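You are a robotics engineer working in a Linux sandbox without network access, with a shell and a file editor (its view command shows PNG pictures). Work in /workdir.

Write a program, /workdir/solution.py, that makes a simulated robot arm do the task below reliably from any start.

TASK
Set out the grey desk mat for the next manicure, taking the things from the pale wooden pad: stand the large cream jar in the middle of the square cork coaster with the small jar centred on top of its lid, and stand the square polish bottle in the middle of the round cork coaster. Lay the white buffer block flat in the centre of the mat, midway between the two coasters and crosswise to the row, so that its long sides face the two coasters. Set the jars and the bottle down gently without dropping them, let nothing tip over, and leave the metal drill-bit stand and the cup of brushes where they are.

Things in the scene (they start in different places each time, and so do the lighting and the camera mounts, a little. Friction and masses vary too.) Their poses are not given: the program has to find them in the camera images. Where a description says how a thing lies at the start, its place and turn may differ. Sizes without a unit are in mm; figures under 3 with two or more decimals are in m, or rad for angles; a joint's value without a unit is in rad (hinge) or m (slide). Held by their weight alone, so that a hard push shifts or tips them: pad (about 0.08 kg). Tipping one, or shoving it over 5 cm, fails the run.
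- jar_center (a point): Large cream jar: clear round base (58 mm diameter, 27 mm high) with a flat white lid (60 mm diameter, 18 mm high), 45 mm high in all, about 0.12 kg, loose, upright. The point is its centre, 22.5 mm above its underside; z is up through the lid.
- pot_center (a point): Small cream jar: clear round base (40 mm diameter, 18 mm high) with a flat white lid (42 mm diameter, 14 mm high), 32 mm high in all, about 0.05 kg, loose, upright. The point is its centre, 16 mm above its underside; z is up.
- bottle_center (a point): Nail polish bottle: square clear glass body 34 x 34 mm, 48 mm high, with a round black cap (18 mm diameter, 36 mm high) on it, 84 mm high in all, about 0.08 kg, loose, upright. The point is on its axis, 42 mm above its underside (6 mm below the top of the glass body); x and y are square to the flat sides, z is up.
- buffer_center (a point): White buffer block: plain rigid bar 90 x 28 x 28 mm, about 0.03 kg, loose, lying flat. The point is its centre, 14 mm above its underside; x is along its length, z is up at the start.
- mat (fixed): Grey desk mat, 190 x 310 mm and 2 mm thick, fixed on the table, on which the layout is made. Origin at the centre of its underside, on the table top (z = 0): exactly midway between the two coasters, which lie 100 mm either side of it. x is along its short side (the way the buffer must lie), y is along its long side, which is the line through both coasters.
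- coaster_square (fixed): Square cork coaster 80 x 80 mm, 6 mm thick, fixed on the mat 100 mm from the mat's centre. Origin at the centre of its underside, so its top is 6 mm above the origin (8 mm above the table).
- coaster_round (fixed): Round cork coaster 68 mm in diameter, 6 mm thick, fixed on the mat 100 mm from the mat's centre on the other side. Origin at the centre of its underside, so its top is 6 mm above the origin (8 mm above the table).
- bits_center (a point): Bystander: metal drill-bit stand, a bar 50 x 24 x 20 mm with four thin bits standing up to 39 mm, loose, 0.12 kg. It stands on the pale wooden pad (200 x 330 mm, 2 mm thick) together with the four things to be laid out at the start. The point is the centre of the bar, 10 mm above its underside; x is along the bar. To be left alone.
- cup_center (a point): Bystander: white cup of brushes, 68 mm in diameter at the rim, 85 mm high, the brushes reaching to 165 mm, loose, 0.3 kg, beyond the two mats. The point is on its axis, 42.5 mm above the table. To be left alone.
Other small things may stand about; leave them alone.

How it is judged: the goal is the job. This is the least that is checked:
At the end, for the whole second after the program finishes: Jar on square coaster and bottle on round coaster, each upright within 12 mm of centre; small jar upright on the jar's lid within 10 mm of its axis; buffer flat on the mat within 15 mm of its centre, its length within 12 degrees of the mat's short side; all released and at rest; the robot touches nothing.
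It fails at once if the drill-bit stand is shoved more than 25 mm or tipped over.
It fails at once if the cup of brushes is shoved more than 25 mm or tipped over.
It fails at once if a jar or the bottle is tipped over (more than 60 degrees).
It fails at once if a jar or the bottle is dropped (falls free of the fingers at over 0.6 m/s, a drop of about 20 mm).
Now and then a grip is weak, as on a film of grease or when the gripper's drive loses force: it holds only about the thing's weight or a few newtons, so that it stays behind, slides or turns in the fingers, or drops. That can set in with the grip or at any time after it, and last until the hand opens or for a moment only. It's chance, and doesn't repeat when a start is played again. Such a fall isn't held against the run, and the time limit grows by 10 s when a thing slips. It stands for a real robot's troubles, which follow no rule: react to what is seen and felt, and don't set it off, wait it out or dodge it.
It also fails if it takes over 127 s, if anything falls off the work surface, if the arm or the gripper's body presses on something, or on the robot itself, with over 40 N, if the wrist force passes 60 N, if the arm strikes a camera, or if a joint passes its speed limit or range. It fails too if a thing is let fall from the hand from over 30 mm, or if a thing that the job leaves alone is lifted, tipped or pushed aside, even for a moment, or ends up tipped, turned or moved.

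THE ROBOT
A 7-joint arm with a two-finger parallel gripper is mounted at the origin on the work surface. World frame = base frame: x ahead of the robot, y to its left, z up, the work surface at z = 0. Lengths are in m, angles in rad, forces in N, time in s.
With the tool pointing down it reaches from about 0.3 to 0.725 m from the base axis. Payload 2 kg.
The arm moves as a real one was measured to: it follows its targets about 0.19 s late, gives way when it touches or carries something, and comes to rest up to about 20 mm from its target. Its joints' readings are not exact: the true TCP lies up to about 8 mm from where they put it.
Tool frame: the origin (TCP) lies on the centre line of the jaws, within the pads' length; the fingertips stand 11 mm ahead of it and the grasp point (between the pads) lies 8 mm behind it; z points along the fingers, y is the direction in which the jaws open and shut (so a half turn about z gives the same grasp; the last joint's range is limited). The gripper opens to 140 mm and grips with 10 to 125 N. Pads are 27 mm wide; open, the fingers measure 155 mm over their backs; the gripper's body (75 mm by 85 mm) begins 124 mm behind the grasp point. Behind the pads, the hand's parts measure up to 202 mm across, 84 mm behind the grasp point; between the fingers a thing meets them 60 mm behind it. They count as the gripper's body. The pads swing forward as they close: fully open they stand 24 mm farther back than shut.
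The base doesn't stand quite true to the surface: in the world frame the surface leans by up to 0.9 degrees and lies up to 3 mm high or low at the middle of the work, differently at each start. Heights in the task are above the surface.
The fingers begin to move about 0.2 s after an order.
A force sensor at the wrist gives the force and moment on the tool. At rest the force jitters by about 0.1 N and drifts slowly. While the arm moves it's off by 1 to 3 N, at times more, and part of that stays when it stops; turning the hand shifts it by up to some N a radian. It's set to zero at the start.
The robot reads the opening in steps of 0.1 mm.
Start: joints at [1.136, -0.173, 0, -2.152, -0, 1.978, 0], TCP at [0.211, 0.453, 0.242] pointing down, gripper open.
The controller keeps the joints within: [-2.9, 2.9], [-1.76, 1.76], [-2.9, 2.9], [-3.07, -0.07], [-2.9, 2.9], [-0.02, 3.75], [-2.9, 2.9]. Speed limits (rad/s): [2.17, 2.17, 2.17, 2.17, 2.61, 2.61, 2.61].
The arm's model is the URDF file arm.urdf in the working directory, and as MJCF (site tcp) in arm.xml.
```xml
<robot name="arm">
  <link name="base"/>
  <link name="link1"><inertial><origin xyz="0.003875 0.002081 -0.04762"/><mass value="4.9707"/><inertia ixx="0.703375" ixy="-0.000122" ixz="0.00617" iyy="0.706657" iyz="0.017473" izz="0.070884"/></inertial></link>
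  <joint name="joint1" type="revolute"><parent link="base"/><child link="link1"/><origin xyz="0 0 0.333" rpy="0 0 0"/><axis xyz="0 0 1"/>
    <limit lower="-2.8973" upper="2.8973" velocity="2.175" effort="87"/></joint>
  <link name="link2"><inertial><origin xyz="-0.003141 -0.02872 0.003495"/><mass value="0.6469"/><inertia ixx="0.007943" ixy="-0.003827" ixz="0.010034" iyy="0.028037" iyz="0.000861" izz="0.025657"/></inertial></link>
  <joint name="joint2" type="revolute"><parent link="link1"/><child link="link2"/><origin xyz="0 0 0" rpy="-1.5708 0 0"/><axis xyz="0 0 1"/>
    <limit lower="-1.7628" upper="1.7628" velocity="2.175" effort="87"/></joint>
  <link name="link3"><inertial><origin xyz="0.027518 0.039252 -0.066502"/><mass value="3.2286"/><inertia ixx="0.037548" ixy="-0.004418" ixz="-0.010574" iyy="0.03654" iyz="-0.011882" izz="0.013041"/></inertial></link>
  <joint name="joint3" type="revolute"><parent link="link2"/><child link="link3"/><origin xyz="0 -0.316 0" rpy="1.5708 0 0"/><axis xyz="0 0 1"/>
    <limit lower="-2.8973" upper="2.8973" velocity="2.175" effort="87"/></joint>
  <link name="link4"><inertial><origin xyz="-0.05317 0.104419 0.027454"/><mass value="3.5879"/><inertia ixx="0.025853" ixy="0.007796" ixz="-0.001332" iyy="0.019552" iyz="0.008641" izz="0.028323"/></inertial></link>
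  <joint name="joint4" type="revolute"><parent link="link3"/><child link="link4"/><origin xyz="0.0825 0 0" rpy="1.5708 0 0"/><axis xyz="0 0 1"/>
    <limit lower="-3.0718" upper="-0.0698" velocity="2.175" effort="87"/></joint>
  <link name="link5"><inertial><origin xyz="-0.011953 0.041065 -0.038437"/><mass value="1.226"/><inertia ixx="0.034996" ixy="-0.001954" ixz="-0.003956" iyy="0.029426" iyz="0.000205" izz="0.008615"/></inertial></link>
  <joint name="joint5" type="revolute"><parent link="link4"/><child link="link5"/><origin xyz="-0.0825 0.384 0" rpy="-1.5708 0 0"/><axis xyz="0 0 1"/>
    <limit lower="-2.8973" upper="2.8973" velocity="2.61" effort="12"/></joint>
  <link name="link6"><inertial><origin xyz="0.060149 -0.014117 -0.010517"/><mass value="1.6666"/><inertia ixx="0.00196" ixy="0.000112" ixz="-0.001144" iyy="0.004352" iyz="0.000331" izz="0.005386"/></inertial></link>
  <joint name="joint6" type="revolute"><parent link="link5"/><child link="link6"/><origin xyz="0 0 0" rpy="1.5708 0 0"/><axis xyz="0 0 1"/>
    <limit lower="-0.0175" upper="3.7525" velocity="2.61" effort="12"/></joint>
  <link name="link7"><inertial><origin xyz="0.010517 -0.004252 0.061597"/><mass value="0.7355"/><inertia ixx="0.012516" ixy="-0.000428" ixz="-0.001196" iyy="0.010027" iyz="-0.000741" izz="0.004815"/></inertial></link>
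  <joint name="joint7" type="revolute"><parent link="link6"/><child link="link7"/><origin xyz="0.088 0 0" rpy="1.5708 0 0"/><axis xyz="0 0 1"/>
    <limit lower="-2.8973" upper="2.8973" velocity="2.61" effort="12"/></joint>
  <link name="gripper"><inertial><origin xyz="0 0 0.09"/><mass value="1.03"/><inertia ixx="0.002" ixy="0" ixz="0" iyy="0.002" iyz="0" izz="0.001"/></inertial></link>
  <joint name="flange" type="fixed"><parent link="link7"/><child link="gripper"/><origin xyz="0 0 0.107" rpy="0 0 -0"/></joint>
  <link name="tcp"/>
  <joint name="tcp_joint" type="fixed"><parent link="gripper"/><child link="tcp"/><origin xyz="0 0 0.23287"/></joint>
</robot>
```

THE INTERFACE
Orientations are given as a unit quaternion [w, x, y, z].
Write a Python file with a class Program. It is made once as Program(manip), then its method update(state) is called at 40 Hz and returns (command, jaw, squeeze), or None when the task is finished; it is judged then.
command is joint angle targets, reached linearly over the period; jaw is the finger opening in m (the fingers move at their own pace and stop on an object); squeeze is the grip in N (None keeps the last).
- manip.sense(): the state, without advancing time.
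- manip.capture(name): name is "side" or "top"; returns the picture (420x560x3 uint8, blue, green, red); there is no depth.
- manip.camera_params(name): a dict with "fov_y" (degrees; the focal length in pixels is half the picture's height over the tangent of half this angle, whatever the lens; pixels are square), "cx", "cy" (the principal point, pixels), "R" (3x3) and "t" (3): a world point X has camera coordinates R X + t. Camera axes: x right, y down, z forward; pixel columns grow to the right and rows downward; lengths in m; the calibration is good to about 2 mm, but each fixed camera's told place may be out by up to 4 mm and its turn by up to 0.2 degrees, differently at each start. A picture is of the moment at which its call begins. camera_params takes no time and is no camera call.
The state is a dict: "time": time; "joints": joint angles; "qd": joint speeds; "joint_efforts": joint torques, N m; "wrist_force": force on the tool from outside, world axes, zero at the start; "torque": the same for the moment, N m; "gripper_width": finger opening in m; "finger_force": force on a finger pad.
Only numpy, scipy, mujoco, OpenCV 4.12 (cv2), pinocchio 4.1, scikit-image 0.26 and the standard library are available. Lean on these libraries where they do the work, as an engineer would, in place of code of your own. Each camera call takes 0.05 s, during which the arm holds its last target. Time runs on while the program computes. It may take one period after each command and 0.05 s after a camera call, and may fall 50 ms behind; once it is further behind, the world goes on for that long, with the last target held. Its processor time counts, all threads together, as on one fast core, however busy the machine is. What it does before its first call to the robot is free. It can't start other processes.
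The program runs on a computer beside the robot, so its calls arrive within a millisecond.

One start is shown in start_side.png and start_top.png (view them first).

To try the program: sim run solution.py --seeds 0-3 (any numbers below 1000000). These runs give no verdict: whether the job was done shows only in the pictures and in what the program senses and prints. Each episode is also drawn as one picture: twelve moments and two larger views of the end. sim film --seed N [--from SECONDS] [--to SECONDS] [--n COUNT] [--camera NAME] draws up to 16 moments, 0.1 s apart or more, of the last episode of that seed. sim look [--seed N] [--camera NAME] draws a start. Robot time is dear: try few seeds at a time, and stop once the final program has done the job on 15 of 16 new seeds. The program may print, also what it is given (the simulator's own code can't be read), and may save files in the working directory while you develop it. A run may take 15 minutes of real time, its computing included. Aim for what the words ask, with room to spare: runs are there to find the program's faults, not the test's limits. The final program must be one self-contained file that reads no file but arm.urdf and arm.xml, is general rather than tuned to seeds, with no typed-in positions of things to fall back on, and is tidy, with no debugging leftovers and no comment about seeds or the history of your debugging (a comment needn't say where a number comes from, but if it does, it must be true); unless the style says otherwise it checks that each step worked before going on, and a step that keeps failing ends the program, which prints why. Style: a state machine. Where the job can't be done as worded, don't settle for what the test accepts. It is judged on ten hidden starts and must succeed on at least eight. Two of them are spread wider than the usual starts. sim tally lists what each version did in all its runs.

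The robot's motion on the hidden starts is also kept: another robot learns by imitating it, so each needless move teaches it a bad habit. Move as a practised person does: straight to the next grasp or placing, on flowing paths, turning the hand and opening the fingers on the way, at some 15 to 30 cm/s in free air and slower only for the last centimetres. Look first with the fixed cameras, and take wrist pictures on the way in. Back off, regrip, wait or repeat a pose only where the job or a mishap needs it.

View /workdir/start_side.png

View /workdir/start_top.png

```bash
cd /workdir; ls -la; cat arm.xml; sim --help; nproc; python -V
```

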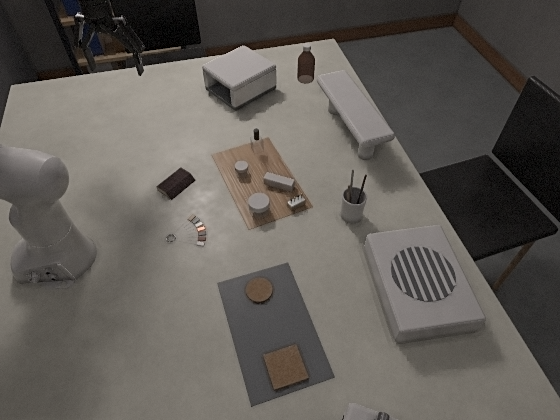

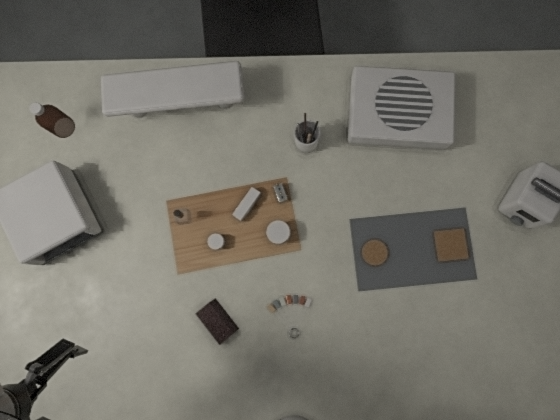

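```text
total 596
drwxr-xr-x  3 agent agent   4096 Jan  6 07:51 .
drwxr-xr-x 23 root  root    4096 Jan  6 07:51 ..
-rw-r--r--  1 agent agent   3564 Jan  1  1970 arm.urdf
-rw-r--r--  1 agent agent   2535 Jan  1  1970 arm.xml
drwxr-xr-x  2 agent agent   4096 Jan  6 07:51 pics
-rw-r--r--  1 agent agent 310438 Jan  1  1970 start_side.png
-rw-r--r--  1 agent agent 275846 Jan  1  1970 start_top.png
<mujoco model="arm">
  <compiler angle="radian" eulerseq="XYZ"/>
  <worldbody>
    <body name="link1" pos="0 0 0.333" euler="0 0 0">
      <joint name="joint1" axis="0 0 1" range="-2.8973 2.8973" armature="0.254"/>
      <inertial pos="0.003875 0.002081 -0.04762" mass="4.9707" fullinertia="0.703375 0.706657 0.070884 -0.000122 0.00617 0.017473"/>
      <body name="link2" pos="0 0 0" euler="-1.5708 0 0">
        <joint name="joint2" axis="0 0 1" range="-1.7628 1.7628" armature="0.169"/>
        <inertial pos="-0.003141 -0.02872 0.003495" mass="0.6469" fullinertia="0.007943 0.028037 0.025657 -0.003827 0.010034 0.000861"/>
        <body name="link3" pos="0 -0.316 0" euler="1.5708 0 0">
          <joint name="joint3" axis="0 0 1" range="-2.8973 2.8973" armature="0.118"/>
          <inertial pos="0.027518 0.039252 -0.066502" mass="3.2286" fullinertia="0.037548 0.03654 0.013041 -0.004418 -0.010574 -0.011882"/>
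          <body name="link4" pos="0.0825 0 0" euler="1.5708 0 0">
            <joint name="joint4" axis="0 0 1" range="-3.0718 -0.0698" armature="0.106"/>
            <inertial pos="-0.05317 0.104419 0.027454" mass="3.5879" fullinertia="0.025853 0.019552 0.028323 0.007796 -0.001332 0.008641"/>
            <body name="link5" pos="-0.0825 0.384 0" euler="-1.5708 0 0">
              <joint name="joint5" axis="0 0 1" range="-2.8973 2.8973" armature="0.0643"/>
              <inertial pos="-0.011953 0.041065 -0.038437" mass="1.226" fullinertia="0.034996 0.029426 0.008615 -0.001954 -0.003956 0.000205"/>
              <body name="link6" pos="0 0 0" euler="1.5708 0 0">
                <joint name="joint6" axis="0 0 1" range="-0.0175 3.7525" armature="0.0464"/>
                <inertial pos="0.060149 -0.014117 -0.010517" mass="1.6666" fullinertia="0.00196 0.004352 0.005386 0.000112 -0.001144 0.000331"/>
                <body name="link7" pos="0.088 0 0" euler="1.5708 0 0">
                  <joint name="joint7" axis="0 0 1" range="-2.8973 2.8973" armature="0.0324"/>
                  <inertial pos="0.010517 -0.004252 0.061597" mass="0.7355" fullinertia="0.012516 0.010027 0.004815 -0.000428 -0.001196 -0.000741"/>
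                  <body name="gripper" pos="0 0 0.107" euler="0 0 -0">
                    <inertial pos="0 0 0.090" mass="1.03" diaginertia="0.002 0.002 0.001"/>
                    <site name="tcp" pos="0 0 0.23287"/>
                  </body>
                </body>
              </body>
            </body>
          </body>
        </body>
      </body>
    </body>
  </worldbody>
</mujoco>usage: sim [-h] {run,look,film,tally} ...

positional arguments:
  {run,look,film,tally}

options:
  -h, --help            show this help message and exit
4
Python 3.13.15
```

```bash
cd /workdir; sim run --help; sim look --help; sim film --help; sim look --seed 1; ls -la pics; sim tally
```

```text
usage: sim run [-h] [--seeds SEEDS] [--film] program

positional arguments:
  program

options:
  -h, --help     show this help message and exit
  --seeds SEEDS
  --film
usage: sim look [-h] [--seed SEED] [--camera CAMERA]

options:
  -h, --help       show this help message and exit
  --seed SEED
  --camera CAMERA
usage: sim film [-h] [--seed SEED] [--from START] [--to STOP] [--n N]
                [--camera CAMERA]

options:
  -h, --help       show this help message and exit
  --seed SEED
  --from START
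  --to STOP
  --n N
  --camera CAMERA
picture: /workdir/pics/look_1.png
total 308
drwxr-xr-x 2 agent agent   4096 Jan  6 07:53 .
drwxr-xr-x 3 agent agent   4096 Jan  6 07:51 ..
-rw-r--r-- 1 agent agent 305858 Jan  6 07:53 look_1.png
no runs yet
```

View /workdir/pics/look_1.png

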